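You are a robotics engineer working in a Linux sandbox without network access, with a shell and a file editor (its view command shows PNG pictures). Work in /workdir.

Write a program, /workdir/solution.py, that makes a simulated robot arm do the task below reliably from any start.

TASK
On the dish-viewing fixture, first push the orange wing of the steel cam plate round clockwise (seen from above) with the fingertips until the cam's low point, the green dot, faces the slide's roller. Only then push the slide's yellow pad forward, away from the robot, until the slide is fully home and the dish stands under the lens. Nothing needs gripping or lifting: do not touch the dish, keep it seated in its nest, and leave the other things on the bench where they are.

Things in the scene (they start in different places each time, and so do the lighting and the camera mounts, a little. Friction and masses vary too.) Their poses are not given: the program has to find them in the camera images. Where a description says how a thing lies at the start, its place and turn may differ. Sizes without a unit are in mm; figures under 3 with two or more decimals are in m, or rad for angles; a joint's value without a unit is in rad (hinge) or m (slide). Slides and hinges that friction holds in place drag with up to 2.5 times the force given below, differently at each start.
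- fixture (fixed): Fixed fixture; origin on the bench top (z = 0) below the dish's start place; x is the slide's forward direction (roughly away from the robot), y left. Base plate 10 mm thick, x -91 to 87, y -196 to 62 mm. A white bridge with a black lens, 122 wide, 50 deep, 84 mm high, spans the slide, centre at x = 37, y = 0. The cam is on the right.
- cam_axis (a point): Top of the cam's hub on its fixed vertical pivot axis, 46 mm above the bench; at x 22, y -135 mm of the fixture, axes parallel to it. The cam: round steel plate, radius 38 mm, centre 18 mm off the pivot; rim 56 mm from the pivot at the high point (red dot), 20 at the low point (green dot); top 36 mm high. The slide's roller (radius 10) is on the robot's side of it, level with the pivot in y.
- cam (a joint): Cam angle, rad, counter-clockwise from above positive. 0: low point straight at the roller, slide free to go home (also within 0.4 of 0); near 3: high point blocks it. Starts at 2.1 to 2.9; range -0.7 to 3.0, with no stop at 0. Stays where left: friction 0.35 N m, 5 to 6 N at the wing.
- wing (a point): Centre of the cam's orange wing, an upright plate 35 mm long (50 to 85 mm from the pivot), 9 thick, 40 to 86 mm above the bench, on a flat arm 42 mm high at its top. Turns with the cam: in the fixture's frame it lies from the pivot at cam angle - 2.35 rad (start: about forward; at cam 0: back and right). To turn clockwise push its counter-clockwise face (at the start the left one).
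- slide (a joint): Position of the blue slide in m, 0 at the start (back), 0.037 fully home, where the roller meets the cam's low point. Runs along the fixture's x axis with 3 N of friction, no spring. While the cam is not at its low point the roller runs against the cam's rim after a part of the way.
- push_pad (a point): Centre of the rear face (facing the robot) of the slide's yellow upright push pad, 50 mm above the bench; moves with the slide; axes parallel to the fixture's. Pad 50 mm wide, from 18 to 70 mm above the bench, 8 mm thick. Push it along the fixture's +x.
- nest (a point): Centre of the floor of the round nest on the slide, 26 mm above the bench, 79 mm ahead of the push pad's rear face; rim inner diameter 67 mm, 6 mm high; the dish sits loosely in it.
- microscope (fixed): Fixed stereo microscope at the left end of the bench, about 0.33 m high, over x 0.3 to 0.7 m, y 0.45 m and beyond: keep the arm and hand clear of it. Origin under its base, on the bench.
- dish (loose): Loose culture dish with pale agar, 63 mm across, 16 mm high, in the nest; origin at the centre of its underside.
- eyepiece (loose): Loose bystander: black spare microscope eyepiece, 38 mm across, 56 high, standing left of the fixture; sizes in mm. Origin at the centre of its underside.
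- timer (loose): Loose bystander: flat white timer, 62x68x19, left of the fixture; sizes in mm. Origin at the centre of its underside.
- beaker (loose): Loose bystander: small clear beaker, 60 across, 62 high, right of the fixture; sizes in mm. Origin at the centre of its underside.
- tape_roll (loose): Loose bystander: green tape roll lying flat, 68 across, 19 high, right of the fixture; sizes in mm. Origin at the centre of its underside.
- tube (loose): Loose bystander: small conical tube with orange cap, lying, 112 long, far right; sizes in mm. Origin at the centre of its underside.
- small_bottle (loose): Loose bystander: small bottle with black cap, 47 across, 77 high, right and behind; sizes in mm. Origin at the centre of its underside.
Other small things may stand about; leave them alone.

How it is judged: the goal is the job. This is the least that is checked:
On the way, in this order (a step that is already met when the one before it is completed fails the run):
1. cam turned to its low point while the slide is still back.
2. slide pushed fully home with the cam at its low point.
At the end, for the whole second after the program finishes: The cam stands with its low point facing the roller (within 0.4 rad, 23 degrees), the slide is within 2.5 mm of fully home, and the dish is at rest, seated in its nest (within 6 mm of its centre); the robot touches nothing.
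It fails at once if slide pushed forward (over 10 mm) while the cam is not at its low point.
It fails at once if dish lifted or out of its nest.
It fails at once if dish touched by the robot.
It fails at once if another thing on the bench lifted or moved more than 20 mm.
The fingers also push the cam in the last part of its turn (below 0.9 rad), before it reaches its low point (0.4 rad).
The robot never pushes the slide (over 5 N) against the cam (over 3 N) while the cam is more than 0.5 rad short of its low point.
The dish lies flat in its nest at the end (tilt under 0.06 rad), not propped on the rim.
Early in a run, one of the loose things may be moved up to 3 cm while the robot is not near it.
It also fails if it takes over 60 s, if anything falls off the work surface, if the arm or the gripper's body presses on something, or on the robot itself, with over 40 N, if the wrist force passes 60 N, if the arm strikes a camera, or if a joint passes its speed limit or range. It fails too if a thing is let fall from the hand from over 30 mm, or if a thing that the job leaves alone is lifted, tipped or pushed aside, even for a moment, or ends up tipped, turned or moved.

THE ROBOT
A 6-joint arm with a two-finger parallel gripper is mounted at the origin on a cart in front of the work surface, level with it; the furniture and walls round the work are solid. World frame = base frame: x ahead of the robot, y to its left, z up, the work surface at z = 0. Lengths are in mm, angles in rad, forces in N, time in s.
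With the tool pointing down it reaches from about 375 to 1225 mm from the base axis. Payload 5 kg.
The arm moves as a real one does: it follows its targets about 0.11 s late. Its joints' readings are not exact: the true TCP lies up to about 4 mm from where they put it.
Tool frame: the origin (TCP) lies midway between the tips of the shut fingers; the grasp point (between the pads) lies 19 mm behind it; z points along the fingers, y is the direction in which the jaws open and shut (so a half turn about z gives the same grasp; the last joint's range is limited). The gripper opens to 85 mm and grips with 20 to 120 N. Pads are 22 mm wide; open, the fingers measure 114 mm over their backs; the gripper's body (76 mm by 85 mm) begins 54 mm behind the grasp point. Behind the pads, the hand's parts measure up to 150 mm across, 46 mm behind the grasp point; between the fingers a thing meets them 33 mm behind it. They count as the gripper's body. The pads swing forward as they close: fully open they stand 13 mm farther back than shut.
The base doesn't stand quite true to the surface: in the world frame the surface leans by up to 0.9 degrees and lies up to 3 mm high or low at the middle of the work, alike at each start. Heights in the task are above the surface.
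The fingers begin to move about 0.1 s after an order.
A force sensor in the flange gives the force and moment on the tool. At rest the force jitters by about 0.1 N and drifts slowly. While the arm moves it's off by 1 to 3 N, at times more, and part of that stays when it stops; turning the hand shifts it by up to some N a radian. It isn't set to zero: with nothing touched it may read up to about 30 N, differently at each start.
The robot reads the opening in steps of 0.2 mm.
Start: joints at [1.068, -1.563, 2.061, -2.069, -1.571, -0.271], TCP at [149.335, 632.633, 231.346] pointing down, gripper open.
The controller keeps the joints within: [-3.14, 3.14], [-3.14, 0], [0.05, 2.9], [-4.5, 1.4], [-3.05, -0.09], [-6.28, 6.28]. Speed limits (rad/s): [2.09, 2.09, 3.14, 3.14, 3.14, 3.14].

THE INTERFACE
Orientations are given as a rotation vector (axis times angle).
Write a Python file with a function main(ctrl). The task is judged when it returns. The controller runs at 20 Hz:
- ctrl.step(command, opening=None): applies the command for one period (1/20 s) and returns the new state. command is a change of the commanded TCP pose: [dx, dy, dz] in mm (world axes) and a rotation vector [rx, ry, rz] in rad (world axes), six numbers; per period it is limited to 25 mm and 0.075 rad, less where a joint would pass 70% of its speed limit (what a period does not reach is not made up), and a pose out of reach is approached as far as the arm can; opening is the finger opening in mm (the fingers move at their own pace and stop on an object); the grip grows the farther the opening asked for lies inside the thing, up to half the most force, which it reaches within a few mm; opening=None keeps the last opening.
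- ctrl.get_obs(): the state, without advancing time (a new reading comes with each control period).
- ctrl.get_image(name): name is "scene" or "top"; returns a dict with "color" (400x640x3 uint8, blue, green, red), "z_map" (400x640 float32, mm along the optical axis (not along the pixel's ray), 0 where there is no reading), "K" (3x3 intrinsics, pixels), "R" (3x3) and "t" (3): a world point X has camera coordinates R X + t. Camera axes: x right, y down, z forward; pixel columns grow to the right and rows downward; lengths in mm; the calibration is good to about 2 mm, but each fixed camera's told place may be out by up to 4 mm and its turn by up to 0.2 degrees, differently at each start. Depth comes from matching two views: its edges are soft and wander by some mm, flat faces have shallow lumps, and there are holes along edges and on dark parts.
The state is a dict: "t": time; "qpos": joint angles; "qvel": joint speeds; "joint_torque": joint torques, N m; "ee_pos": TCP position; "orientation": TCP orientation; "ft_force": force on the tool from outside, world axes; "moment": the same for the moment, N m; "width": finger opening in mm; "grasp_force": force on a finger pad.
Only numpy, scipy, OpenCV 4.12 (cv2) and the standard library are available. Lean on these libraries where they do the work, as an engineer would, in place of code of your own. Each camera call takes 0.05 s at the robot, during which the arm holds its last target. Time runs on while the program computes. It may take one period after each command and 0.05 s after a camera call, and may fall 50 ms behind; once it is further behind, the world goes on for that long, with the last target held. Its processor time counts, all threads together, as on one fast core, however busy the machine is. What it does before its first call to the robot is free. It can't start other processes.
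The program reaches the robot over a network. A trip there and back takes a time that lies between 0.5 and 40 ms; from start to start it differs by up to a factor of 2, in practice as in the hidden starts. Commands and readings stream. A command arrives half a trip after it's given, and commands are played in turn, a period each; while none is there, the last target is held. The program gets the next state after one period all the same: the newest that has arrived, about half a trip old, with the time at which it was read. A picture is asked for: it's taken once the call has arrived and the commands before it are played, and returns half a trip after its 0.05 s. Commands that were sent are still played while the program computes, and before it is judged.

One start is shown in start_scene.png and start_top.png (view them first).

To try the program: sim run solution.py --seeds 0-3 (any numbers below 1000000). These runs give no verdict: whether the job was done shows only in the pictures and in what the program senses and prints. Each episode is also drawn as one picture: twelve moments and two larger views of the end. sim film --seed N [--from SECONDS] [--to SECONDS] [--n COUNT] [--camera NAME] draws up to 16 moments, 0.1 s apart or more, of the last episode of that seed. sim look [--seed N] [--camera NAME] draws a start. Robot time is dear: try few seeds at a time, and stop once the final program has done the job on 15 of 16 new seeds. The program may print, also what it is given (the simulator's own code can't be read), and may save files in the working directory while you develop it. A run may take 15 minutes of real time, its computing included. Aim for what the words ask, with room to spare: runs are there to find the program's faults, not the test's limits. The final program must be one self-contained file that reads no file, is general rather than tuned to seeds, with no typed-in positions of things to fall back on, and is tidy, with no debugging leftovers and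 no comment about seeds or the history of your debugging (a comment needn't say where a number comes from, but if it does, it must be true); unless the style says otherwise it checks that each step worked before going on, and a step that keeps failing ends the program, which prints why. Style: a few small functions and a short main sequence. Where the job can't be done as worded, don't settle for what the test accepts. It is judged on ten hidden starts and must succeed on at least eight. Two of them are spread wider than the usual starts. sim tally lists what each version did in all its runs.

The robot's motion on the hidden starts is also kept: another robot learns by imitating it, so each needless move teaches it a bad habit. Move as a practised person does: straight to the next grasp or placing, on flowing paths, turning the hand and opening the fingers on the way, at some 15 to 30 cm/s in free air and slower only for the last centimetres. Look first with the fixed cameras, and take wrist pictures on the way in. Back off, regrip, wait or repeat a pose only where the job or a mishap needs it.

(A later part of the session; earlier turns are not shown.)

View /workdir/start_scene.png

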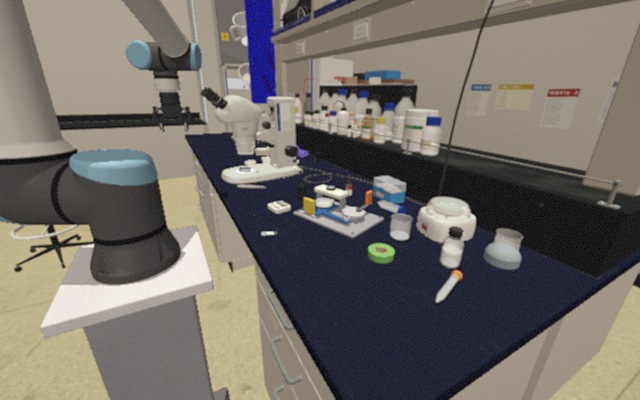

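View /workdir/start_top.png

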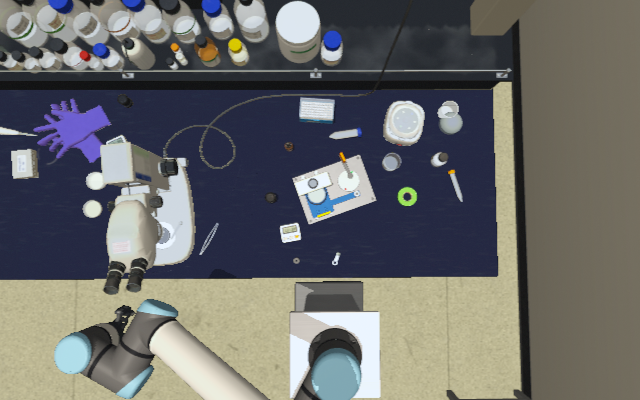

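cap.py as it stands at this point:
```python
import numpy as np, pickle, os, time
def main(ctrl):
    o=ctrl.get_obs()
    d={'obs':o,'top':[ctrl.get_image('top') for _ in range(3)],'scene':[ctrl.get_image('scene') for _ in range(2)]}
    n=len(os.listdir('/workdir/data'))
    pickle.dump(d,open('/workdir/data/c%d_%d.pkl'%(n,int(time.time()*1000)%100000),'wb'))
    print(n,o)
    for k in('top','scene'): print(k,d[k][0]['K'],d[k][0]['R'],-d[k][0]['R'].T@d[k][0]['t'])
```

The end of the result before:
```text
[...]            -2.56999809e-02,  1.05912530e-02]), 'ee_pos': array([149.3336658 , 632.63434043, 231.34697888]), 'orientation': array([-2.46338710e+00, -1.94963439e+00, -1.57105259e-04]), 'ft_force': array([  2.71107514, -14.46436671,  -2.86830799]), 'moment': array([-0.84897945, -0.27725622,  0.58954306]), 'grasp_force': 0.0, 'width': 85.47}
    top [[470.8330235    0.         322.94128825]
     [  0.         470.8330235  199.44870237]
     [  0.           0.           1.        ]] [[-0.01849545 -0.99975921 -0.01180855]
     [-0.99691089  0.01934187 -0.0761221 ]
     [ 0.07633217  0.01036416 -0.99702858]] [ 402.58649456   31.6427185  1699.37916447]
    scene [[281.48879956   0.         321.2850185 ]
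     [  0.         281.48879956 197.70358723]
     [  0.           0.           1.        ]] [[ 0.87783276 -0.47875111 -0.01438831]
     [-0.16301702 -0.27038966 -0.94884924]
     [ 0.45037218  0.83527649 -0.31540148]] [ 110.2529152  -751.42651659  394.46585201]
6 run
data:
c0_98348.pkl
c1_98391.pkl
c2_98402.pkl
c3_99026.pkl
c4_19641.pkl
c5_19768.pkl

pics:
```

```bash
cd /workdir; cat > v.py <<'E'
import numpy as np,pickle,glob,cv2
def cloud(im):
    z=im['z_map'];K=im['K'];v,u=np.mgrid[:400,:640]
    P=np.stack([(u-K[0,2])/K[0,0]*z,(v-K[1,2])/K[1,1]*z,z],-1)
    return (P-im['t'])@im['R']
rows=[];r2=[]
for f in sorted(glob.glob('data/c*')):
    d=pickle.load(open(f,'rb'))
    im=d['top'][0];X=cloud(im)
    s=np.s_[130:250,275:405]
    c=cv2.resize(im['color'][s],None,fx=4,fy=4,interpolation=cv2.INTER_CUBIC)
    h=cv2.applyColorMap(np.clip((X[...,2][s]+10)*2.4,0,255).astype('u1'),cv2.COLORMAP_TURBO);h[im['z_map'][s]==0]=0
    rows.append(np.vstack([c,cv2.resize(h,None,fx=4,fy=4,interpolation=0)]))
    im=d['scene'][0];X=cloud(im)
    s=np.s_[150:260,275:405]
    c=cv2.resize(im['color'][s],None,fx=4,fy=4,interpolation=cv2.INTER_CUBIC)
    h=cv2.applyColorMap(np.clip((X[...,2][s]+10)*2.4,0,255).astype('u1'),cv2.COLORMAP_TURBO);h[im['z_map'][s]==0]=0
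    r2.append(np.vstack([c,cv2.resize(h,None,fx=4,fy=4,interpolation=0)]))
cv2.imwrite('a.png',np.hstack(rows[:3]));cv2.imwrite('b.png',np.hstack(rows[3:]));cv2.imwrite('c.png',np.hstack(r2[:3]))
E
python3 v.py
```

View /workdir/a.png

View /workdir/b.png

View /workdir/c.png

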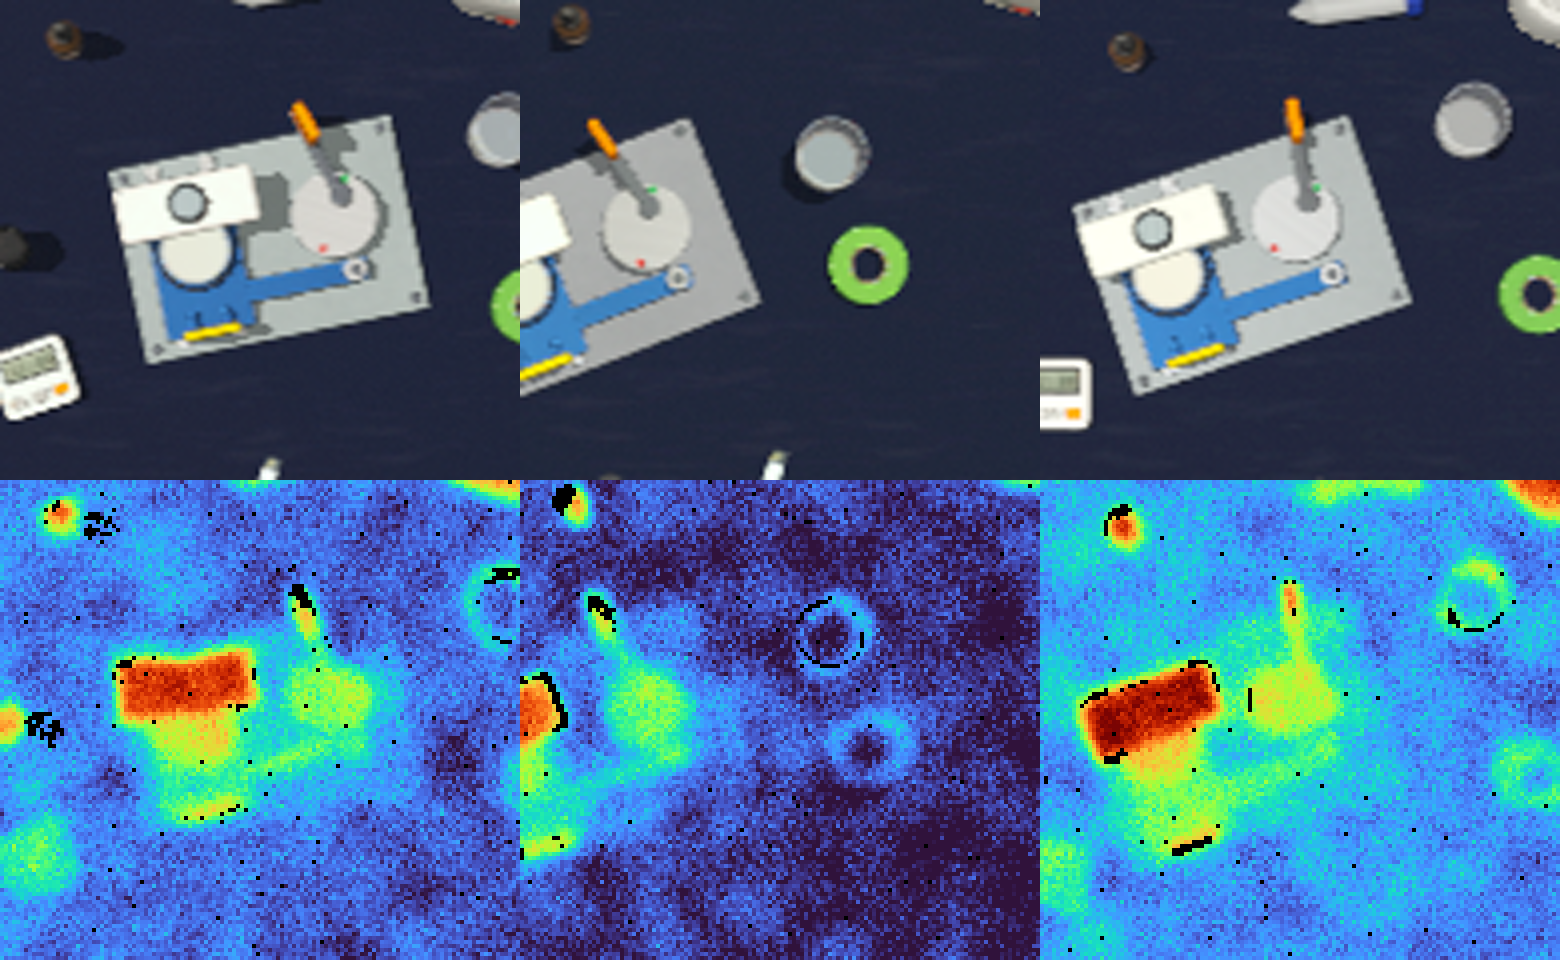

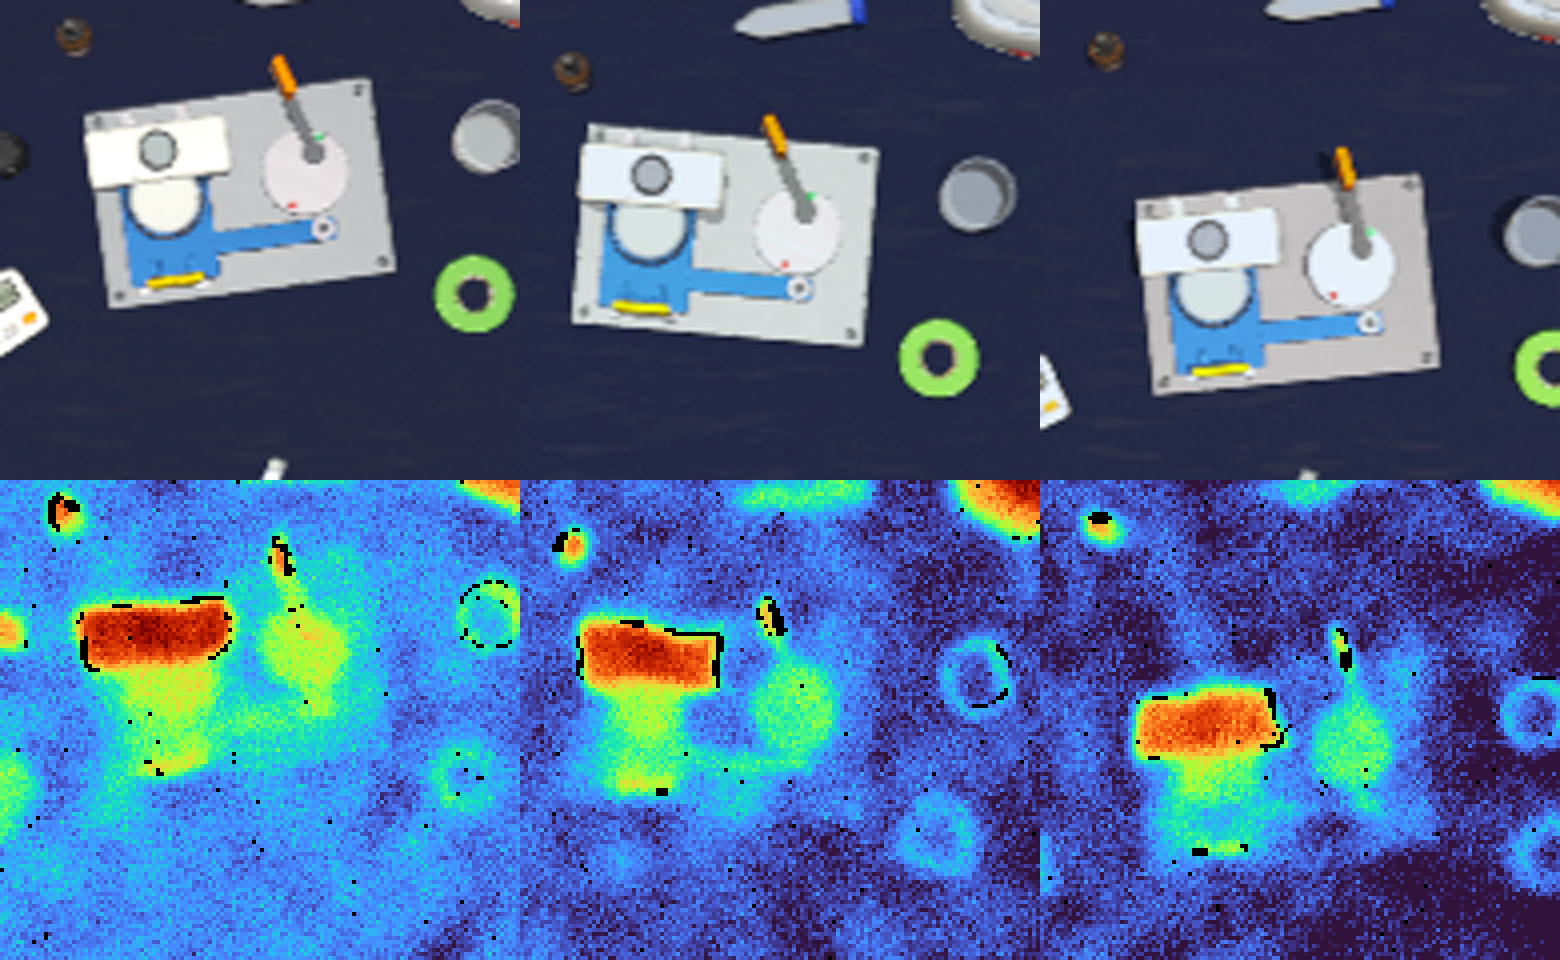

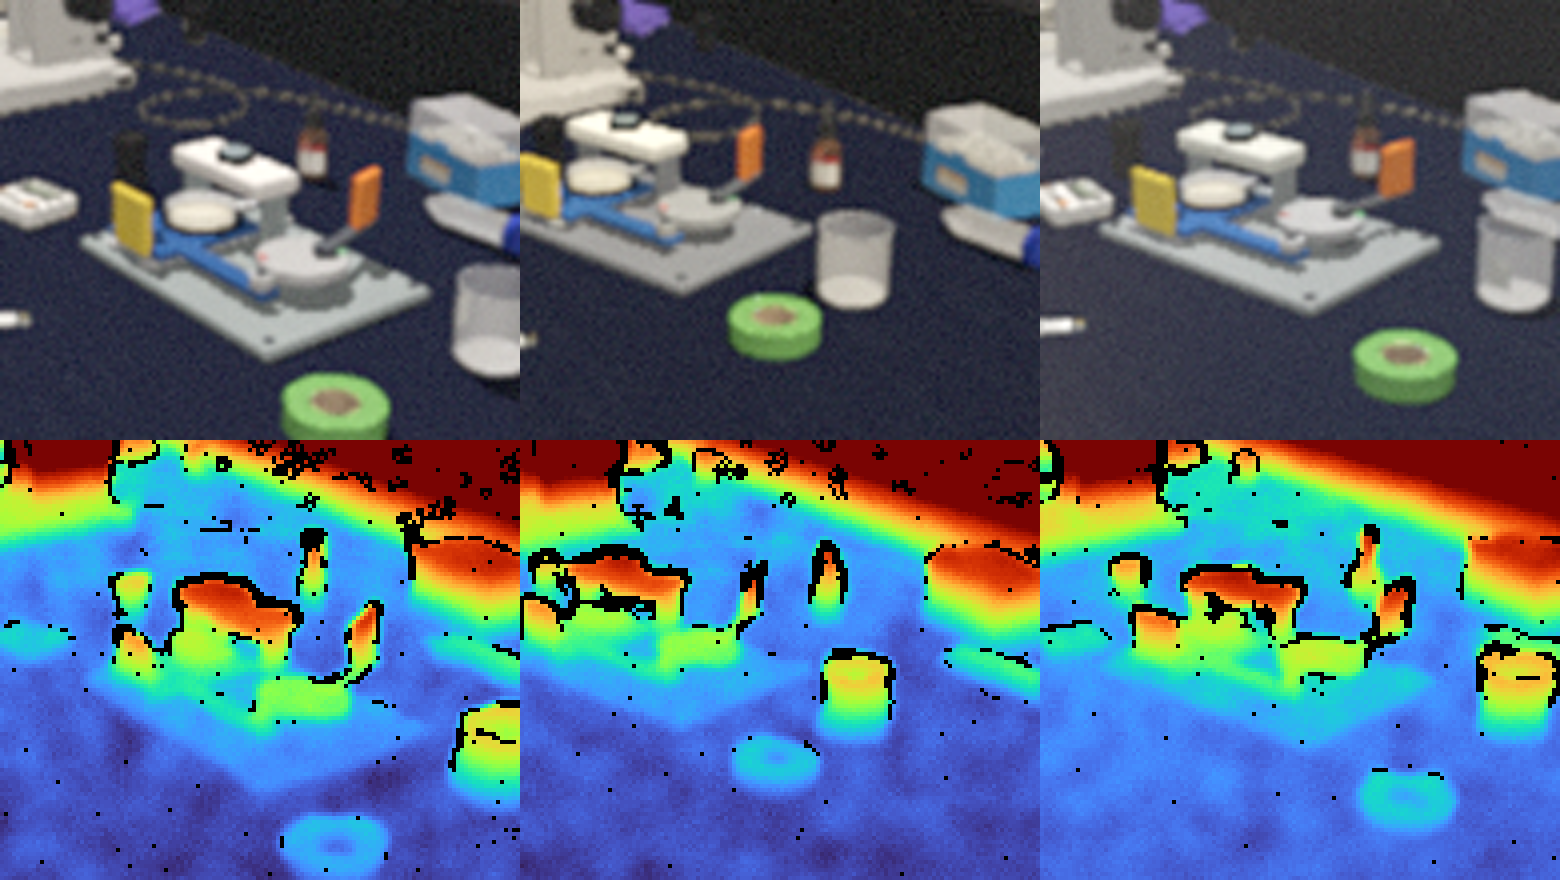

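```bash
cd /workdir; cat > per.py <<'E'
import cv2
import numpy as np
from scipy.optimize import least_squares
from scipy.spatial.transform import Rotation

PLATE_LO, PLATE_HI, PLATE_TOP = np.array([-91., -196.]), np.array([87., 62.]), 10.
PIVOT = np.array([22., -135., 0.])
WING_RADIUS, WING_Z, WING_PHASE = 67.5, 63., -2.35
PAD_CENTRE = np.array([-75., 0., 44.])
ORANGE = ((5, 130, 90), (21, 255, 255))
YELLOW = ((22, 110, 90), (35, 255, 255))

def turn(a): return Rotation.from_euler("z", a).as_matrix()
def to_world(fx, p): return np.asarray(p) @ turn(fx[2]).T + [fx[0], fx[1], 0.]
def to_fixture(fx, p): return (np.asarray(p) - [fx[0], fx[1], 0.]) @ turn(fx[2])
def project(im, p):
    q = (np.asarray(p) @ im["R"].T + im["t"]) @ im["K"].T
    return q[..., :2] / q[..., 2:]
def back_project(im, px, z):
    eye = -im["R"].T @ im["t"]
    ray = im["R"].T @ np.linalg.solve(im["K"], [*px, 1.])
    return eye + ray * (z - eye[2]) / ray[2]
def plan_view(im, corner, shape, cell):
    grid = np.array([[cell, 0, corner[0]], [0, cell, corner[1]], [0, 0, PLATE_TOP], [0, 0, 1]])
    H = im["K"] @ np.c_[im["R"], im["t"]] @ grid
    return cv2.warpPerspective(im["color"], H, shape, flags=cv2.INTER_LINEAR | cv2.WARP_INVERSE_MAP)

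def sketch(yaw, cell, half):
    pic = np.full((2*half+1, 2*half+1, 3), (60, 40, 35), np.uint8)
    mid = (PLATE_LO + PLATE_HI) / 2
    for (x0, y0), (x1, y1), colour in ((PLATE_LO, PLATE_HI, (190, 190, 190)), ((-79, -40), (12, 40), (210, 140, 60)), ((-53,-135),(-37,0),(210,140,60)),
                   ((-30,-28),(12,28),(225,225,225)),((-83, -25), (-71, 25), (0, 220, 240)), ((12, -61), (62, 61), (245, 245, 245))):
        c = (np.array([(x0, y0), (x1, y0), (x1, y1), (x0, y1)]) - mid) @ turn(yaw)[:2, :2].T
        cv2.fillConvexPoly(pic, np.int32(np.round(c / cell + half)), colour)
    return pic

def coarse(top):
    corner, cell, half = np.array([200., -600.]), 6., 27
    view = plan_view(top, corner, (135, 200), cell)
    best = []
    for yaw in np.arange(-1.0, 1.01, 0.08):
        _, score, _, at = cv2.minMaxLoc(cv2.matchTemplate(view, sketch(yaw, cell, half), cv2.TM_CCOEFF_NORMED))
        best.append((score, yaw, at))
    score, yaw, at = max(best)
    xy = corner + (np.array(at) + half) * cell - turn(yaw)[:2, :2] @ (PLATE_LO + PLATE_HI) / 2
    return np.array([*xy, yaw]), score

def refine(top, fx):
    corner = to_world(fx, [*(PLATE_LO + PLATE_HI) / 2, 0])[:2] - 180
    grey = plan_view(top, corner, (360, 360), 1.).max(axis=2)
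    _, mask = cv2.threshold(grey, 0, 255, cv2.THRESH_OTSU)
    outline = max(cv2.findContours(mask, cv2.RETR_EXTERNAL, cv2.CHAIN_APPROX_NONE)[0], key=cv2.contourArea)[:, 0] + corner
    outline = np.c_[outline, np.zeros(len(outline))]
    def off(p):
        q = to_fixture(p, outline)[:, :2]
        return np.maximum(PLATE_LO - q, q - PLATE_HI).max(axis=1)
    r = least_squares(off, fx, loss="cauchy", f_scale=1.5, x_scale=[1, 1, .01])
    return r.x, (np.abs(r.fun) < 3).sum(), np.median(r.fun)

def blob(im, colour, near, reach):
    mask = cv2.inRange(cv2.cvtColor(im["color"], cv2.COLOR_BGR2HSV), *colour)
    _, _, st, c = cv2.connectedComponentsWithStats(mask)
    d = np.linalg.norm(c[1:, None] - project(im, np.atleast_2d(near)), axis=2).min(axis=1)
    area = st[1:, 4] * (d < reach)
    return c[1 + area.argmax()], area.max()
def wing_at(fx,a): return to_world(fx, PIVOT + [WING_RADIUS*np.cos(a+WING_PHASE), WING_RADIUS*np.sin(a+WING_PHASE), WING_Z])
if __name__=='__main__':
    import glob,pickle,time
    np.set_printoptions(precision=2,suppress=True,linewidth=200)
    for f in sorted(glob.glob('data/c*')):
        d=pickle.load(open(f,'rb'))
        for k in range(2):
            top,sc=d['top'][k],d['scene'][k]
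            t=time.process_time();f0,s=coarse(top);t1=time.process_time();fx,n,m=refine(top,f0)
            px,a=blob(top,ORANGE,[wing_at(fx,a) for a in np.arange(1.9,3.1,.1)],6)
            w=back_project(top,px,WING_Z);q=to_fixture(fx,w)-PIVOT;ang=np.arctan2(q[1],q[0])-WING_PHASE
            py,ay=blob(top,YELLOW,to_world(fx,PAD_CENTRE),6)
            p2,a2=blob(sc,ORANGE,w,8);p3,a3=blob(sc,YELLOW,to_world(fx,PAD_CENTRE),8)
            print(f[5:7],'%.2f %.2f %.2f'%(s,t1-t,time.process_time()-t1),f0-fx,fx,n,'%.1f'%m,'cam %.2f r %.1f'%(ang,np.hypot(*q[:2])),a,'pad',to_fixture(fx,back_project(top,py,48))[:2],ay,'| scene',p2-project(sc,wing_at(fx,ang)),a2,p3-project(sc,to_world(fx,PAD_CENTRE)),a3)
        from v import cloud
        X=cloud(top);m=(X[...,2]>100)&(X[...,1]>300)&(X[...,0]>260)&(X[...,0]<800)&(X[...,2]<380)&(top['z_map']>0)
        print('  scope',np.percentile(X[m],[.5,99.5],axis=0).ravel())
E
python3 per.py
```

```text
c0 0.89 0.87 0.11 [ 2.59 -2.15 -0.05] [551.38  50.9    0.17] 817 -0.9 cam 2.61 r 67.7 46 pad [-75.66  -1.49] 33 | scene [-2.12 -0.92] 97 [-1.78 -1.22] 141
c0 0.89 0.79 0.09 [ 2.58 -2.14 -0.05] [551.38  50.9    0.17] 818 -0.9 cam 2.61 r 67.7 46 pad [-75.66  -1.49] 33 | scene [-2.19 -0.84] 96 [-1.79 -1.23] 144
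  scope [292.17 529.82 107.36 697.44 704.74 379.53]
c1 0.93 0.79 0.06 [ 1.64 -0.02  0.  ] [506.63 219.43   0.36] 732 -1.2 cam 2.57 r 68.1 36 pad [-75.73  -0.29] 37 | scene [ 1.42 -1.08] 83 [ 1.46 -1.63] 135
c1 0.93 0.85 0.06 [ 1.64 -0.03  0.  ] [506.63 219.44   0.36] 732 -1.2 cam 2.57 r 68.1 36 pad [-75.86  -0.19] 38 | scene [ 1.35 -1.16] 81 [ 1.52 -1.58] 135
  scope [282.22 542.15 108.87 700.9  747.18 379.8 ]
c2 0.87 0.80 0.06 [-0.12  1.26  0.03] [544.39 122.15   0.33] 801 -0.8 cam 2.18 r 69.0 43 pad [-75.76  -1.05] 34 | scene [-0.48 -1.87] 101 [-0.56 -2.51] 147
c2 0.87 0.82 0.08 [-0.12  1.27  0.03] [544.39 122.14   0.33] 800 -0.8 cam 2.18 r 69.1 43 pad [-75.75  -1.05] 34 | scene [-0.5  -1.81] 101 [-0.56 -2.57] 146
  scope [282.03 530.38 109.39 695.14 704.45 379.72]
c3 0.92 0.76 0.07 [ 2.66  1.37 -0.  ] [593.31  77.39   0.12] 839 -0.9 cam 2.60 r 68.2 43 pad [-74.68  -0.35] 38 | scene [-1.42 -1.19] 93 [-0.78 -1.57] 115
c3 0.92 0.84 0.06 [ 2.65  1.37 -0.  ] [593.31  77.39   0.12] 837 -0.9 cam 2.60 r 68.2 43 pad [-74.69  -0.35] 38 | scene [-1.46 -1.28] 93 [-0.78 -1.72] 114
  scope [276.21 527.73 107.61 690.24 731.89 379.68]
c4 0.91 0.78 0.07 [ 3.06 -1.05 -0.01] [596.95  97.33  -0.11] 817 -1.0 cam 2.82 r 68.4 24 pad [-74.94  -1.33] 37 | scene [ 0.12 -1.69] 87 [ 0.42 -2.36] 80
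c4 0.91 0.86 0.06 [ 3.06 -1.04 -0.01] [596.94  97.32  -0.11] 816 -1.0 cam 2.82 r 67.6 25 pad [-74.94  -1.33] 37 | scene [ 0.15 -1.61] 88 [ 0.47 -2.23] 80
  scope [284.64 533.09 107.32 686.12 737.93 379.76]
c5 0.91 0.83 0.07 [ 0.16 -1.85  0.03] [523.81  68.6    0.09] 777 -1.5 cam 2.45 r 67.5 26 pad [-74.48  -0.4 ] 31 | scene [-0.14 -1.4 ] 119 [ 0.42 -2.06] 122
c5 0.91 0.82 0.07 [ 0.15 -1.86  0.03] [523.81  68.61   0.09] 776 -1.5 cam 2.45 r 68.2 25 pad [-74.49  -0.4 ] 31 | scene [-0.22 -1.47] 119 [ 0.42 -2.12] 120
  scope [279.07 532.92 114.46 688.73 681.44 379.86]
```

```bash
cd /workdir; cat > h.py <<'E'
from per import *
import glob,pickle
for f in sorted(glob.glob('data/c*')):
    d=pickle.load(open(f,'rb'));top,sc=d['top'][0],d['scene'][0]
    fx=refine(top,coarse(top)[0])[0]
    px,a=blob(top,ORANGE,[wing_at(fx,a) for a in np.arange(1.9,3.1,.1)],6);w=back_project(top,px,WING_Z)
    for n,im,p in(('tw',top,w),('tp',top,to_world(fx,PAD_CENTRE)),('sw',sc,w),('sp',sc,to_world(fx,PAD_CENTRE))):
        u,v=np.int32(project(im,p));h=cv2.cvtColor(im['color'][v-12:v+12,u-12:u+12],cv2.COLOR_BGR2HSV).reshape(-1,3)
        h=h[(h[:,0]<45)&(h[:,1]>90)&(h[:,2]>70)]
        print(f[5:7],n,len(h),np.percentile(h,[5,50,95],axis=0).T.astype(int).tolist())
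im=sc['color'][70:140,140:200];cv2.imwrite('a.png',cv2.resize(im,None,fx=10,fy=10,interpolation=cv2.INTER_CUBIC))
E
python3 h.py
```

```text
c0 tw 50 [[9, 16, 21], [123, 255, 255], [116, 201, 251]]
c0 tp 34 [[25, 27, 28], [137, 255, 255], [123, 234, 249]]
c0 sw 110 [[3, 12, 13], [109, 178, 191], [109, 175, 228]]
c0 sp 154 [[21, 24, 25], [111, 165, 177], [120, 167, 217]]
c1 tw 40 [[8, 18, 20], [125, 255, 255], [95, 213, 253]]
c1 tp 40 [[25, 28, 29], [109, 255, 255], [127, 232, 251]]
c1 sw 89 [[6, 12, 14], [121, 180, 193], [114, 190, 224]]
c1 sp 156 [[21, 24, 25], [104, 163, 171], [115, 188, 219]]
c2 tw 47 [[10, 16, 20], [125, 255, 255], [124, 208, 255]]
c2 tp 36 [[26, 27, 28], [125, 255, 255], [137, 229, 253]]
c2 sw 131 [[3, 12, 13], [95, 164, 176], [110, 176, 212]]
c2 sp 152 [[23, 24, 25], [111, 147, 154], [138, 173, 211]]
c3 tw 46 [[7, 16, 19], [127, 255, 255], [119, 214, 255]]
c3 tp 39 [[23, 26, 27], [122, 255, 255], [131, 222, 255]]
c3 sw 105 [[2, 12, 13], [113, 180, 196], [102, 154, 216]]
c3 sp 131 [[20, 24, 24], [101, 166, 179], [121, 150, 209]]
c4 tw 44 [[8, 19, 23], [114, 255, 255], [98, 204, 235]]
c4 tp 39 [[24, 30, 32], [112, 255, 255], [122, 223, 240]]
c4 sw 117 [[2, 11, 14], [99, 165, 179], [112, 158, 224]]
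c4 sp 89 [[21, 23, 28], [109, 151, 163], [122, 162, 232]]
c5 tw 45 [[8, 19, 22], [118, 255, 255], [82, 189, 235]]
c5 tp 31 [[25, 30, 31], [158, 255, 255], [174, 233, 240]]
c5 sw 129 [[7, 11, 15], [122, 183, 196], [131, 168, 236]]
c5 sp 132 [[21, 23, 28], [118, 169, 181], [128, 156, 238]]
```

```bash
cd /workdir; cat > solution.py <<'E'
"""Turn the fixture's cam to its low point, then push the slide home, both with the shut fingertips.

Units are mm, rad, N and s. A fixture pose is (x, y, z, yaw); so is a hand pose, with the tool
pointing down and yaw the direction of its y axis. The fingers push with their flat sides.
"""
import cv2
import numpy as np
from scipy.interpolate import BSpline
from scipy.optimize import least_squares
from scipy.spatial.transform import Rotation

# The fixture, in its own frame.
PLATE_LO, PLATE_HI, PLATE_TOP = np.array([-91., -196.]), np.array([87., 62.]), 10.
PLATE_MID = (PLATE_LO + PLATE_HI) / 2
PIVOT = np.array([22., -135., 0.])
BRIDGE_CORNER = np.array([62., -61., 0.])
WING_RADIUS, WING_Z, WING_HALF, WING_PHASE = 67.5, 63., 4.5, -2.35
PAD_CENTRE, PAD_FACE, STROKE = np.array([-75., 0., 44.]), -79., 37.
ORANGE = ((5, 120, 80), (26, 255, 255))
YELLOW = ((19, 100, 80), (36, 255, 255))

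# The hand and its motion.
FINGER_HALF = 11.
WING_PUSH_Z, PAD_PUSH_Z, CLEAR_Z = 64., 52., 108.
PERIOD, FAST, ACCEL = 0.05, 280., 600.
YAW_LEVER = 200.  # mm of travel that take as long as one rad of turn


class Failure(Exception):
    """A step did not work; the message says why."""


# ---------------------------------------------------------------- geometry

def turn(yaw):
    return Rotation.from_euler("z", yaw).as_matrix()


def to_world(fixture, points):
    return np.asarray(points) @ turn(fixture[3]).T + fixture[:3]


def to_fixture(fixture, points):
    return (np.asarray(points) - fixture[:3]) @ turn(fixture[3])


def by_wing(fixture, cam, beside=0., z=WING_Z):
    """World point at the wing's centre, or `beside` mm counter-clockwise of it."""
    return to_world(fixture, PIVOT + turn(cam + WING_PHASE) @ [WING_RADIUS, beside, z])


def project(image, points):
    pixels = (points @ image["R"].T + image["t"]) @ image["K"].T
    return pixels[..., :2] / pixels[..., 2:]


# ---------------------------------------------------------------- vision

def plan_view(image, corner, size, cell):
    """The picture resampled on the plane of the base plate: columns along x, rows along y."""
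    grid = np.array([[cell, 0, corner[0]], [0, cell, corner[1]], [0, 0, PLATE_TOP], [0, 0, 1]])
    warp = image["K"] @ np.c_[image["R"], image["t"]] @ grid
    return cv2.warpPerspective(image["color"], warp, size, flags=cv2.INTER_LINEAR | cv2.WARP_INVERSE_MAP)


def sketch(yaw, cell, half):
    """A rough colour drawing of the fixture (plate, slide, roller arm, bridge) on the dark bench."""
    blue = (210, 140, 60)
    picture = np.full((2 * half + 1, 2 * half + 1, 3), (60, 40, 35), np.uint8)
    for (x0, y0), (x1, y1), colour in ((PLATE_LO, PLATE_HI, (190,) * 3), ((-75, -40), (-30, 40), blue),
                                       ((-50, -135), (-40, 0), blue), ((12, -61), (62, 61), (245,) * 3)):
        corners = (np.array([(x0, y0), (x1, y0), (x1, y1), (x0, y1)]) - PLATE_MID) @ turn(yaw)[:2, :2].T
        cv2.fillConvexPoly(picture, np.int32(16 * (corners / cell + half)), colour, cv2.LINE_AA, 4)
    return picture


def search_fixture(top):
    """Rough fixture pose: the best match of the sketch over the bench in front of the robot."""
    corner, cell, half = np.array([200., -600.]), 10., 16
    view = plan_view(top, corner, (82, 120), cell)
    matches = []
    for yaw in np.linspace(-1., 1., 17):
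        _, score, _, at = cv2.minMaxLoc(cv2.matchTemplate(view, sketch(yaw, cell, half), cv2.TM_CCOEFF_NORMED))
        matches.append((score, yaw, at))
    score, yaw, at = max(matches)
    if score < 0.6:
        raise Failure("the fixture is not in the top picture")
    return np.r_[corner + (np.array(at) + half) * cell - turn(yaw)[:2, :2] @ PLATE_MID, 0., yaw]


def fit_plate(top, fixture):
    """Exact fixture pose: the base plate's rectangle fitted to its outline."""
    corner = to_world(fixture, [*PLATE_MID, 0.])[:2] - 180
    _, mask = cv2.threshold(plan_view(top, corner, (360, 360), 1.).max(axis=2), 0, 255, cv2.THRESH_OTSU)
    contours, _ = cv2.findContours(mask, cv2.RETR_EXTERNAL, cv2.CHAIN_APPROX_NONE)
    outline = max(contours, key=cv2.contourArea)[:, 0] + corner

    def off_edge(pose):
        points = (outline - pose[:2]) @ turn(pose[2])[:2, :2]
        return np.maximum(PLATE_LO - points, points - PLATE_HI).max(axis=1)

    fit = least_squares(off_edge, fixture[[0, 1, 3]], loss="cauchy", f_scale=1.5, x_scale=[1, 1, 0.01])
    if np.sum(np.abs(fit.fun) < 4) < 450:
        raise Failure("the base plate's outline does not fit")
    return np.insert(fit.x, 2, 0.)


def find_blob(image, colour, expected, name):
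    """Centre pixel of the largest patch of a colour close to any of the expected world points."""
    mask = cv2.inRange(cv2.cvtColor(image["color"], cv2.COLOR_BGR2HSV), *colour)
    _, _, stats, centres = cv2.connectedComponentsWithStats(mask)
    distance = np.linalg.norm(centres[:, None] - project(image, np.atleast_2d(expected)), axis=2).min(axis=1)
    area = np.r_[0, stats[1:, cv2.CC_STAT_AREA]] * (distance < 8)
    if area.max() < 12:
        raise Failure(f"cannot see the {name}")
    return centres[area.argmax()]


def locate(image, colour, place, values, name):
    """The joint value at which place(value) lies on the part's patch in the picture."""
    points = place(values)
    pixel = find_blob(image, colour, points, name)
    return values[np.linalg.norm(project(image, points) - pixel, axis=1).argmin()]


def read_cam(image, fixture, low, high):
    return locate(image, ORANGE, lambda cams: np.array([by_wing(fixture, cam) for cam in cams]),
                  np.arange(low, high, 0.01), "wing")


def read_slide(image, fixture):
    return locate(image, YELLOW, lambda slides: to_world(fixture, PAD_CENTRE + np.outer(slides, [1, 0, 0])),
                  np.arange(-15., STROKE + 15., 0.25), "push pad")


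def survey(ctrl):
    """Fixture pose to work with, its pose as the scene camera has it, and the cam angle."""
    top, scene = ctrl.get_image("top"), ctrl.get_image("scene")
    fixture = fit_plate(top, search_fixture(top))
    cam = read_cam(top, fixture, 1.7, 3.2)
    marks = np.array([by_wing(fixture, cam), to_world(fixture, PAD_CENTRE)])
    seen = np.array([find_blob(scene, ORANGE, marks[0], "wing"), find_blob(scene, YELLOW, marks[1], "push pad")])
    # The cameras disagree by their mounting errors: find the least shift that explains it and go halfway.
    shift = least_squares(lambda d: np.r_[(project(scene, marks + d) - seen).ravel(), 0.02 * d], np.zeros(3)).x
    print("shift", shift)
    return fixture + np.r_[shift / 2, 0.], fixture + np.r_[shift, 0.], cam


# ---------------------------------------------------------------- motion

class Hand:
    """Streams hand poses to the controller and keeps track of the commanded one."""

    def __init__(self, ctrl):
        self.ctrl = ctrl
        self.obs = ctrl.get_obs()
        jaw_axis = Rotation.from_rotvec(self.obs["orientation"]).apply([0, 1, 0])
        self.pose = np.r_[self.obs["ee_pos"], np.arctan2(jaw_axis[1], jaw_axis[0])]

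    def step(self, pose):
        change = pose - self.pose
        self.obs = self.ctrl.step([*change[:3], 0., 0., change[3]], opening=0.)
        self.pose = pose

    def follow(self, poses, stop=None):
        """Play the poses; True if stop(obs) ended it early, with the hand held where it then was."""
        for pose in poses:
            self.step(pose)
            if stop and stop(self.obs):
                self.step(np.r_[self.obs["ee_pos"], pose[3]])
                return True
        return False

    def curve(self, *waypoints):
        """Poses, one a period, on a smooth curve from here, guided by waypoints (x, y, z, yaw, speed)."""
        control = np.array([np.r_[self.pose, waypoints[0][4]], *waypoints])
        degree = min(3, len(waypoints))
        knots = np.pad(np.linspace(0, 1, len(control) - degree + 1), degree, mode="edge")
        path = BSpline(knots, control, degree)(np.linspace(0, 1, 400))
        steps = np.diff(path[:, :4], axis=0) * [1, 1, 1, YAW_LEVER]
        lengths = np.linalg.norm(steps, axis=1)
        along = np.r_[0, np.cumsum(lengths)]
        bend = np.linalg.norm(np.diff(steps / lengths[:, None], axis=0), axis=1) / lengths[1:]
        limit = np.r_[0, np.minimum(path[1:-1, 4] ** 2, ACCEL / (bend + 1e-9)), 0]
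        speed = np.sqrt(np.min(limit + 2 * ACCEL * np.abs(along[:, None] - along), axis=1))
        times = np.r_[0, np.cumsum(2 * lengths / (speed[1:] + speed[:-1]))]
        ticks = np.linspace(0, times[-1], int(times[-1] / PERIOD) + 2)[1:]
        return np.column_stack([np.interp(ticks, times, column) for column in path[:, :4].T])


def pushes(hand, direction, limit):
    """A test for the hand pushing along `direction` with `limit` more than it does now."""
    zero = hand.obs["ft_force"].copy()
    return lambda obs: (zero - obs["ft_force"]) @ direction > limit


def wing_waypoint(fixture, cam, gap, z, speed):
    """Fingers `gap` mm from the wing's counter-clockwise face, their side parallel to it."""
    return np.r_[by_wing(fixture, cam, WING_HALF + FINGER_HALF + gap, z), fixture[3] + cam + WING_PHASE, speed]


def pad_waypoint(fixture, slide, z, speed):
    """Fingers where their side would meet the pad with the slide at `slide` mm."""
    return np.r_[to_world(fixture, [PAD_FACE - FINGER_HALF + slide, 0., z]), fixture[3] - np.pi / 2, speed]


def lower(hand, fixture, poses):
    """Play a path that ends going down among the fixture's parts; False if the fingers land on one."""
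    low = np.flatnonzero(poses[:, 2] >= fixture[2] + CLEAR_Z - 15)[-1]
    hand.follow(poses[:low])
    return not hand.follow(poses[low:], pushes(hand, [0, 0, -1], 12.))


# ---------------------------------------------------------------- the job

def reach_wing(hand, fixture, cam):
    """Bring the fingers down on the wing's counter-clockwise side, clear of both it and the bridge."""
    room = ((BRIDGE_CORNER - PIVOT) @ turn(cam + WING_PHASE))[1] - WING_HALF - 2 * FINGER_HALF
    gap = min(14., room / 2)
    # Leave along -y, which keeps the hand on the robot's side of the microscope.
    way_in = [hand.pose + [0, -380, 0, 0]]
    way_in = [np.r_[way_in[0], FAST], wing_waypoint(fixture, cam, gap, 2 * CLEAR_Z, FAST)]
    for gap in gap + np.array([0., 5., -5.]):
        if lower(hand, fixture, hand.curve(*way_in, wing_waypoint(fixture, cam, gap, CLEAR_Z + 20, FAST),
                                           wing_waypoint(fixture, cam, gap, CLEAR_Z - 10, 60.),
                                           wing_waypoint(fixture, cam, gap, WING_PUSH_Z, 60.))):
            return gap
        hand.follow(hand.curve(np.r_[hand.pose[:2], fixture[2] + CLEAR_Z, hand.pose[3], FAST]))
        way_in = []
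    raise Failure("the fingers keep landing on something beside the wing")


def turn_cam(hand, fixture, cam):
    arc = [wing_waypoint(fixture, angle, 0., WING_PUSH_Z, 220.) for angle in np.linspace(cam, 0., 16)]
    arc[0][4] = 50.
    hand.follow(hand.curve(*arc), pushes(hand, [0, 0, 0], 12.))


def main(ctrl):
    fixture, in_scene, cam = survey(ctrl)
    print(fixture, cam)
    hand = Hand(ctrl)
    reach_wing(hand, fixture, cam)
    turn_cam(hand, fixture, cam)
    print("cam", read_cam(ctrl.get_image("scene"), in_scene, -0.7, 1.0))
    lower(hand, fixture, hand.curve(wing_waypoint(fixture, 0., 8., WING_PUSH_Z + 10, FAST), wing_waypoint(fixture, 0., 8., CLEAR_Z + 20, FAST),
          pad_waypoint(fixture, -18., CLEAR_Z + 20, FAST), pad_waypoint(fixture, -18., 75., 150.), pad_waypoint(fixture, -16., PAD_PUSH_Z, 80.), pad_waypoint(fixture, -10., PAD_PUSH_Z, 40.)))
    print("stop", hand.follow(hand.curve(pad_waypoint(fixture, 15., PAD_PUSH_Z, 25.), pad_waypoint(fixture, 25., PAD_PUSH_Z, 10.), pad_waypoint(fixture, 50., PAD_PUSH_Z, 10.)), pushes(hand, turn(fixture[3])[:, 0], 16.)))
    hand.follow(hand.curve(pad_waypoint(fixture, 15., PAD_PUSH_Z, FAST), pad_waypoint(fixture, 10., CLEAR_Z, FAST)))
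    print("cam", read_cam(ctrl.get_image("scene"), in_scene, -0.7, 1.0), "slide", read_slide(ctrl.get_image("scene"), in_scene))
E
cat > wrap.py <<'E'
# builds dev.py: solution + logging
s=open('solution.py').read().replace('def main(ctrl)','def main0(ctrl)')
s+='''
class Log:
    def __init__(s,c): s.c=c;s.L=[];s.I=[]
    def get_obs(s): return s.c.get_obs()
    def step(s,cmd,opening=None):
        o=s.c.step(cmd,opening=opening);s.L.append((np.array(cmd),o));return o
    def get_image(s,n):
        i=s.c.get_image(n);s.I.append((len(s.L),n,i));return i
def main(ctrl):
    import pickle,time
    l=Log(ctrl);o=ctrl.get_obs()
    try: main0(l)
    finally:
        for n in('top','scene'): l.get_image(n)
        f='/workdir/logs/%d.pkl'%(time.time()*1000);print(f)
        pickle.dump((o,l.L,l.I),open(f,'wb'))
'''
open('dev.py','w').write(s)
E
mkdir -p logs; python3 wrap.py
cat > off.py <<'E'
import solution as S,glob,pickle,time,numpy as np
np.set_printoptions(precision=2,suppress=True,linewidth=200)
class C:
    def __init__(s,d): s.d=d;s.p=np.r_[d['obs']['ee_pos'],0];s.L=[]
    def get_image(s,n): return s.d[n][0]
    def get_obs(s): return s.d['obs']
    def step(s,c,opening=None): s.p=s.p+np.array(c)[[0,1,2,5]];s.L.append(s.p);return s.d['obs']
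for f in sorted(glob.glob('data/c*')):
    c=C(pickle.load(open(f,'rb')));t=time.process_time();r=S.survey(c);print(r,time.process_time()-t,S.search_fixture(c.d['top'][0])-r[0])
h=S.Hand(c);t=time.process_time();S.reach_wing(h,r[0],r[2]);S.turn_cam(h,r[0],r[2]);print(time.process_time()-t)
L=np.array(c.L);v=np.diff(L,axis=0)*20
print(np.c_[L[1:],np.linalg.norm(v[:,:3],axis=1),v[:,3],np.hypot(L[1:,0],L[1:,1])][::3])
E
python3 off.py; python3 -c "import matplotlib"
```

```text
shift [-1.99  9.98  1.07]
(array([550.38,  55.89,   0.54,   0.17]), array([549.39,  60.88,   1.07,   0.17]), np.float64(2.6000000000000005)) 0.2799834940000001 [ 3.25 -9.17 -0.54 -0.05]
shift [ 5.21 -2.03  5.17]
(array([509.24, 218.42,   2.58,   0.36]), array([511.84, 217.4 ,   5.17,   0.36]), np.float64(2.580000000000001)) 0.2969742160000002 [-1.92  4.66 -2.58  0.02]
shift [-0.08  3.47  7.11]
(array([544.35, 123.89,   3.56,   0.33]), array([544.31, 125.63,   7.11,   0.33]), np.float64(2.1800000000000006)) 0.38137616500000027 [ 2.97 -0.81 -3.56  0.04]
shift [ 1.82 10.5   1.49]
(array([594.22,  82.64,   0.75,   0.12]), array([595.13,  87.89,   1.49,   0.12]), np.float64(2.6000000000000005)) 0.41955600599999965 [-0.59 -5.91 -0.75  0.  ]
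shift [3.8  4.76 4.37]
(array([598.85,  99.71,   2.19,  -0.11]), array([600.75, 102.09,   4.37,  -0.11]), np.float64(2.820000000000001)) 0.4199378219999996 [ 1.49 -3.48 -2.19 -0.01]
shift [4.73 6.75 2.41]
(array([526.17,  71.98,   1.2 ,   0.09]), array([528.53,  75.36,   2.41,   0.09]), np.float64(2.460000000000001)) 0.3381027809999999 [ 5.83 -4.98 -1.2  -0.09]
0.012284474999999517
[[ 149.36  627.6   231.35    0.     50.33    0.    645.13]
 [ 149.53  613.94  231.34    0.    129.29    0.    631.88]
 [ 150.61  585.06  231.31    0.    222.21    0.01  604.14]
 [ 153.8   544.92  231.21    0.    278.56    0.02  566.2 ]
 [ 159.31  503.51  231.02    0.01  278.49    0.04  528.11]
 [ 167.24  462.51  230.74    0.02  278.39    0.05  491.82]
 [ 177.75  422.12  230.35    0.03  278.25    0.07  458.01]
 [ 190.93  382.55  229.84    0.04  278.07    0.09  427.55]
 [ 206.87  344.04  229.18    0.05  277.84    0.1   401.44]
 [ 225.58  306.85  228.35    0.07  277.58    0.12  380.84]
 [ 247.01  271.21  227.34    0.09  277.28    0.14  366.84]
 [ 271.05  237.34  226.11    0.11  276.96    0.15  360.28]
 [ 297.52  205.41  224.65    0.13  276.64    0.16  361.54]
 [ 326.19  175.51  222.9     0.16  276.32    0.18  370.41]
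 [ 356.79  147.69  220.84    0.19  276.02    0.19  386.14]
 [ 389.04  121.89  218.4     0.22  275.76    0.2   407.69]
 [ 422.65   98.01  215.49    0.25  275.54    0.21  433.87]
 [ 457.31   75.81  211.96    0.28  275.37    0.21  463.55]
 [ 492.63   54.87  207.52    0.31  275.28    0.21  495.67]
 [ 528.03   34.47  201.59    0.34  275.28    0.21  529.15]
 [ 563.     14.32  193.02    0.38  275.02    0.21  563.18]
 [ 595.06   -4.14  179.85    0.4   242.65    0.17  595.07]
 [ 614.02  -15.07  163.19    0.42  156.71    0.08  614.21]
 [ 620.02  -18.52  142.81    0.43  158.25    0.02  620.3 ]
 [ 620.12  -18.58  115.03    0.43  169.41    0.    620.4 ]
 [ 620.12  -18.58   96.74    0.43  103.74    0.    620.4 ]
 [ 620.12  -18.58   84.28    0.43   75.39    0.    620.4 ]
 [ 620.12  -18.58   74.27    0.43   63.55    0.    620.4 ]
 [ 620.12  -18.58   65.96    0.43   44.4     0.    620.4 ]
 [ 620.67  -21.33   65.2     0.43   35.55   -0.02  621.04]
 [ 622.35  -28.87   65.2     0.41   52.4    -0.18  623.01]
 [ 624.34  -36.5    65.2     0.35   52.29   -0.47  625.41]
 [ 626.6   -44.44   65.2     0.24   59.41   -0.86  628.17]
 [ 628.32  -54.62   65.2     0.09   70.91   -1.03  630.69]
 [ 628.43  -65.26   65.2    -0.06   70.98   -1.03  631.81]
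 [ 626.9   -75.79   65.2    -0.22   70.98   -1.03  631.47]
 [ 623.77  -85.95   65.2    -0.37   70.98   -1.03  629.67]
 [ 619.12  -95.52   65.2    -0.52   70.98   -1.03  626.44]
 [ 613.04 -104.25   65.2    -0.68   70.98   -1.03  621.84]
 [ 605.7  -111.95   65.2    -0.83   70.98   -1.03  615.96]
 [ 597.26 -118.42   65.2    -0.99   70.98   -1.03  608.89]
 [ 587.92 -123.52   65.2    -1.14   70.98   -1.03  600.76]
 [ 577.91 -127.12   65.2    -1.3    70.98   -1.03  591.73]
 [ 567.47 -129.14   65.2    -1.45   70.98   -1.03  581.98]
 [ 556.84 -129.52   65.2    -1.61   70.96   -1.03  571.7 ]
 [ 546.28 -128.21   65.2    -1.76   70.98   -1.03  561.13]
 [ 536.5  -125.5    65.2    -1.91   62.18   -0.9   550.98]
 [ 530.44 -123.27   65.2    -2.     33.59   -0.49  544.57]
 [ 528.41 -122.46   65.2    -2.03   10.62   -0.15  542.42]]
Traceback (most recent call last):
  File "<string>", line 1, in <module>
    import matplotlib
ModuleNotFoundError: No module named 'matplotlib'
```

```bash
cd /workdir; python3 - <<'E'
s=open('solution.py').read()
s=s.replace('''    # Leave along -y, which keeps the hand on the robot's side of the microscope.
    way_in = [hand.pose + [0, -380, 0, 0]]
    way_in = [np.r_[way_in[0], FAST], wing''','''    way_in = [np.r_[PASSAGE, hand.pose[2:], FAST], wing''')
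s=s.replace('''YAW_LEVER =''','''PASSAGE = (180., 320.)  # bends the way in between the microscope's zone and the arm's inner reach
YAW_LEVER =''')
s=s.replace("0.02 * d]","[0.06, 0.06, 0.02] * d]")
open('solution.py','w').write(s)
E
python3 off.py | head -36
cat > z.py <<'E'
import solution as S,glob,pickle,numpy as np
from v import cloud
for f in sorted(glob.glob('data/c*')):
    d=pickle.load(open(f,'rb'));fx=S.fit_plate(d['top'][0],S.search_fixture(d['top'][0]));o=[]
    for n in('top','scene'):
        im=d[n][0];X=cloud(im);q=S.to_fixture(fx,X.reshape(-1,3)).reshape(X.shape)
        m=(np.abs(q[...,0])<170)&(np.abs(q[...,1]+67)<220)&(np.abs(q[...,2])<25)&(im['color'].max(2)<90)&(im['z_map']>0)
        o+=[np.median(q[m][:,2])]
    print(np.round(o,1))
E
python3 z.py
```

```text
shift [-4.03  6.3   2.66]
(array([549.36,  54.05,   1.33,   0.17]), array([547.34,  57.2 ,   2.66,   0.17]), np.float64(2.6000000000000005)) 0.43981464599999986 [ 4.27 -7.33 -1.33 -0.05]
shift [ 5.03 -2.14  5.22]
(array([509.15, 218.36,   2.61,   0.36]), array([511.66, 217.29,   5.22,   0.36]), np.float64(2.580000000000001)) 0.40696002600000014 [-1.82  4.71 -2.61  0.02]
shift [-0.87  1.99  7.69]
(array([543.95, 123.15,   3.84,   0.33]), array([543.51, 124.14,   7.69,   0.33]), np.float64(2.1800000000000006)) 0.38981132500000015 [ 3.37 -0.07 -3.84  0.04]
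shift [-1.16  5.63  3.6 ]
(array([592.73,  80.2 ,   1.8 ,   0.12]), array([592.15,  83.01,   3.6 ,   0.12]), np.float64(2.6000000000000005)) 0.3615503330000003 [ 0.9  -3.47 -1.8   0.  ]
shift [1.86 1.6  5.77]
(array([597.88,  98.13,   2.88,  -0.11]), array([598.81,  98.93,   5.77,  -0.11]), np.float64(2.820000000000001)) 0.29349101400000066 [ 2.46 -1.9  -2.88 -0.01]
shift [2.63 3.09 4.01]
(array([525.12,  70.15,   2.01,   0.09]), array([526.43,  71.7 ,   4.01,   0.09]), np.float64(2.460000000000001)) 0.33176232200000033 [ 6.88 -3.15 -2.01 -0.09]
0.006063670999999715
[[ 149.8   628.07  231.35    0.     45.92    0.    645.68]
 [ 151.42  613.94  231.34    0.    132.65    0.    632.34]
 [ 155.57  585.26  231.29    0.    223.27    0.01  605.59]
 [ 163.33  545.58  231.15    0.01  279.22    0.03  569.5 ]
 [ 173.8   505.04  230.91    0.01  279.11    0.05  534.11]
 [ 186.72  465.24  230.55    0.02  278.96    0.07  501.31]
 [ 202.06  426.34  230.06    0.03  278.77    0.09  471.8 ]
 [ 219.72  388.47  229.43    0.05  278.54    0.1   446.3 ]
 [ 239.58  351.76  228.64    0.07  278.28    0.12  425.6 ]
 [ 261.51  316.29  227.67    0.09  278.      0.13  410.4 ]
 [ 285.34  282.13  226.51    0.11  277.72    0.15  401.27]
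 [ 310.91  249.32  225.14    0.13  277.44    0.16  398.53]
 [ 338.05  217.85  223.52    0.16  277.16    0.17  402.17]
 [ 366.58  187.71  221.61    0.18  276.9     0.18  411.85]
 [ 396.33  158.85  219.35    0.21  276.65    0.19  426.98]
 [ 427.12  131.2   216.68    0.24  276.44    0.2   446.82]
 [ 458.76  104.62  213.45    0.27  276.26    0.21  470.54]
 [ 491.     78.92  209.44    0.3   276.13    0.21  497.3 ]
 [ 523.45   53.72  204.18    0.33  276.12    0.21  526.2 ]
 [ 555.64   28.76  196.79    0.37  276.01    0.21  556.39]
 [ 586.84    4.57  185.43    0.4   270.85    0.2   586.86]
 [ 609.04  -12.64  169.79    0.42  185.96    0.11  609.17]
 [ 618.1   -19.66  151.63    0.43  137.72    0.04  618.42]
[4.1 0.3]
[-2.5  2.8]
[12.   6.8]
[10.   1.3]
[0.6 2.9]
[-4.6  0.9]
```

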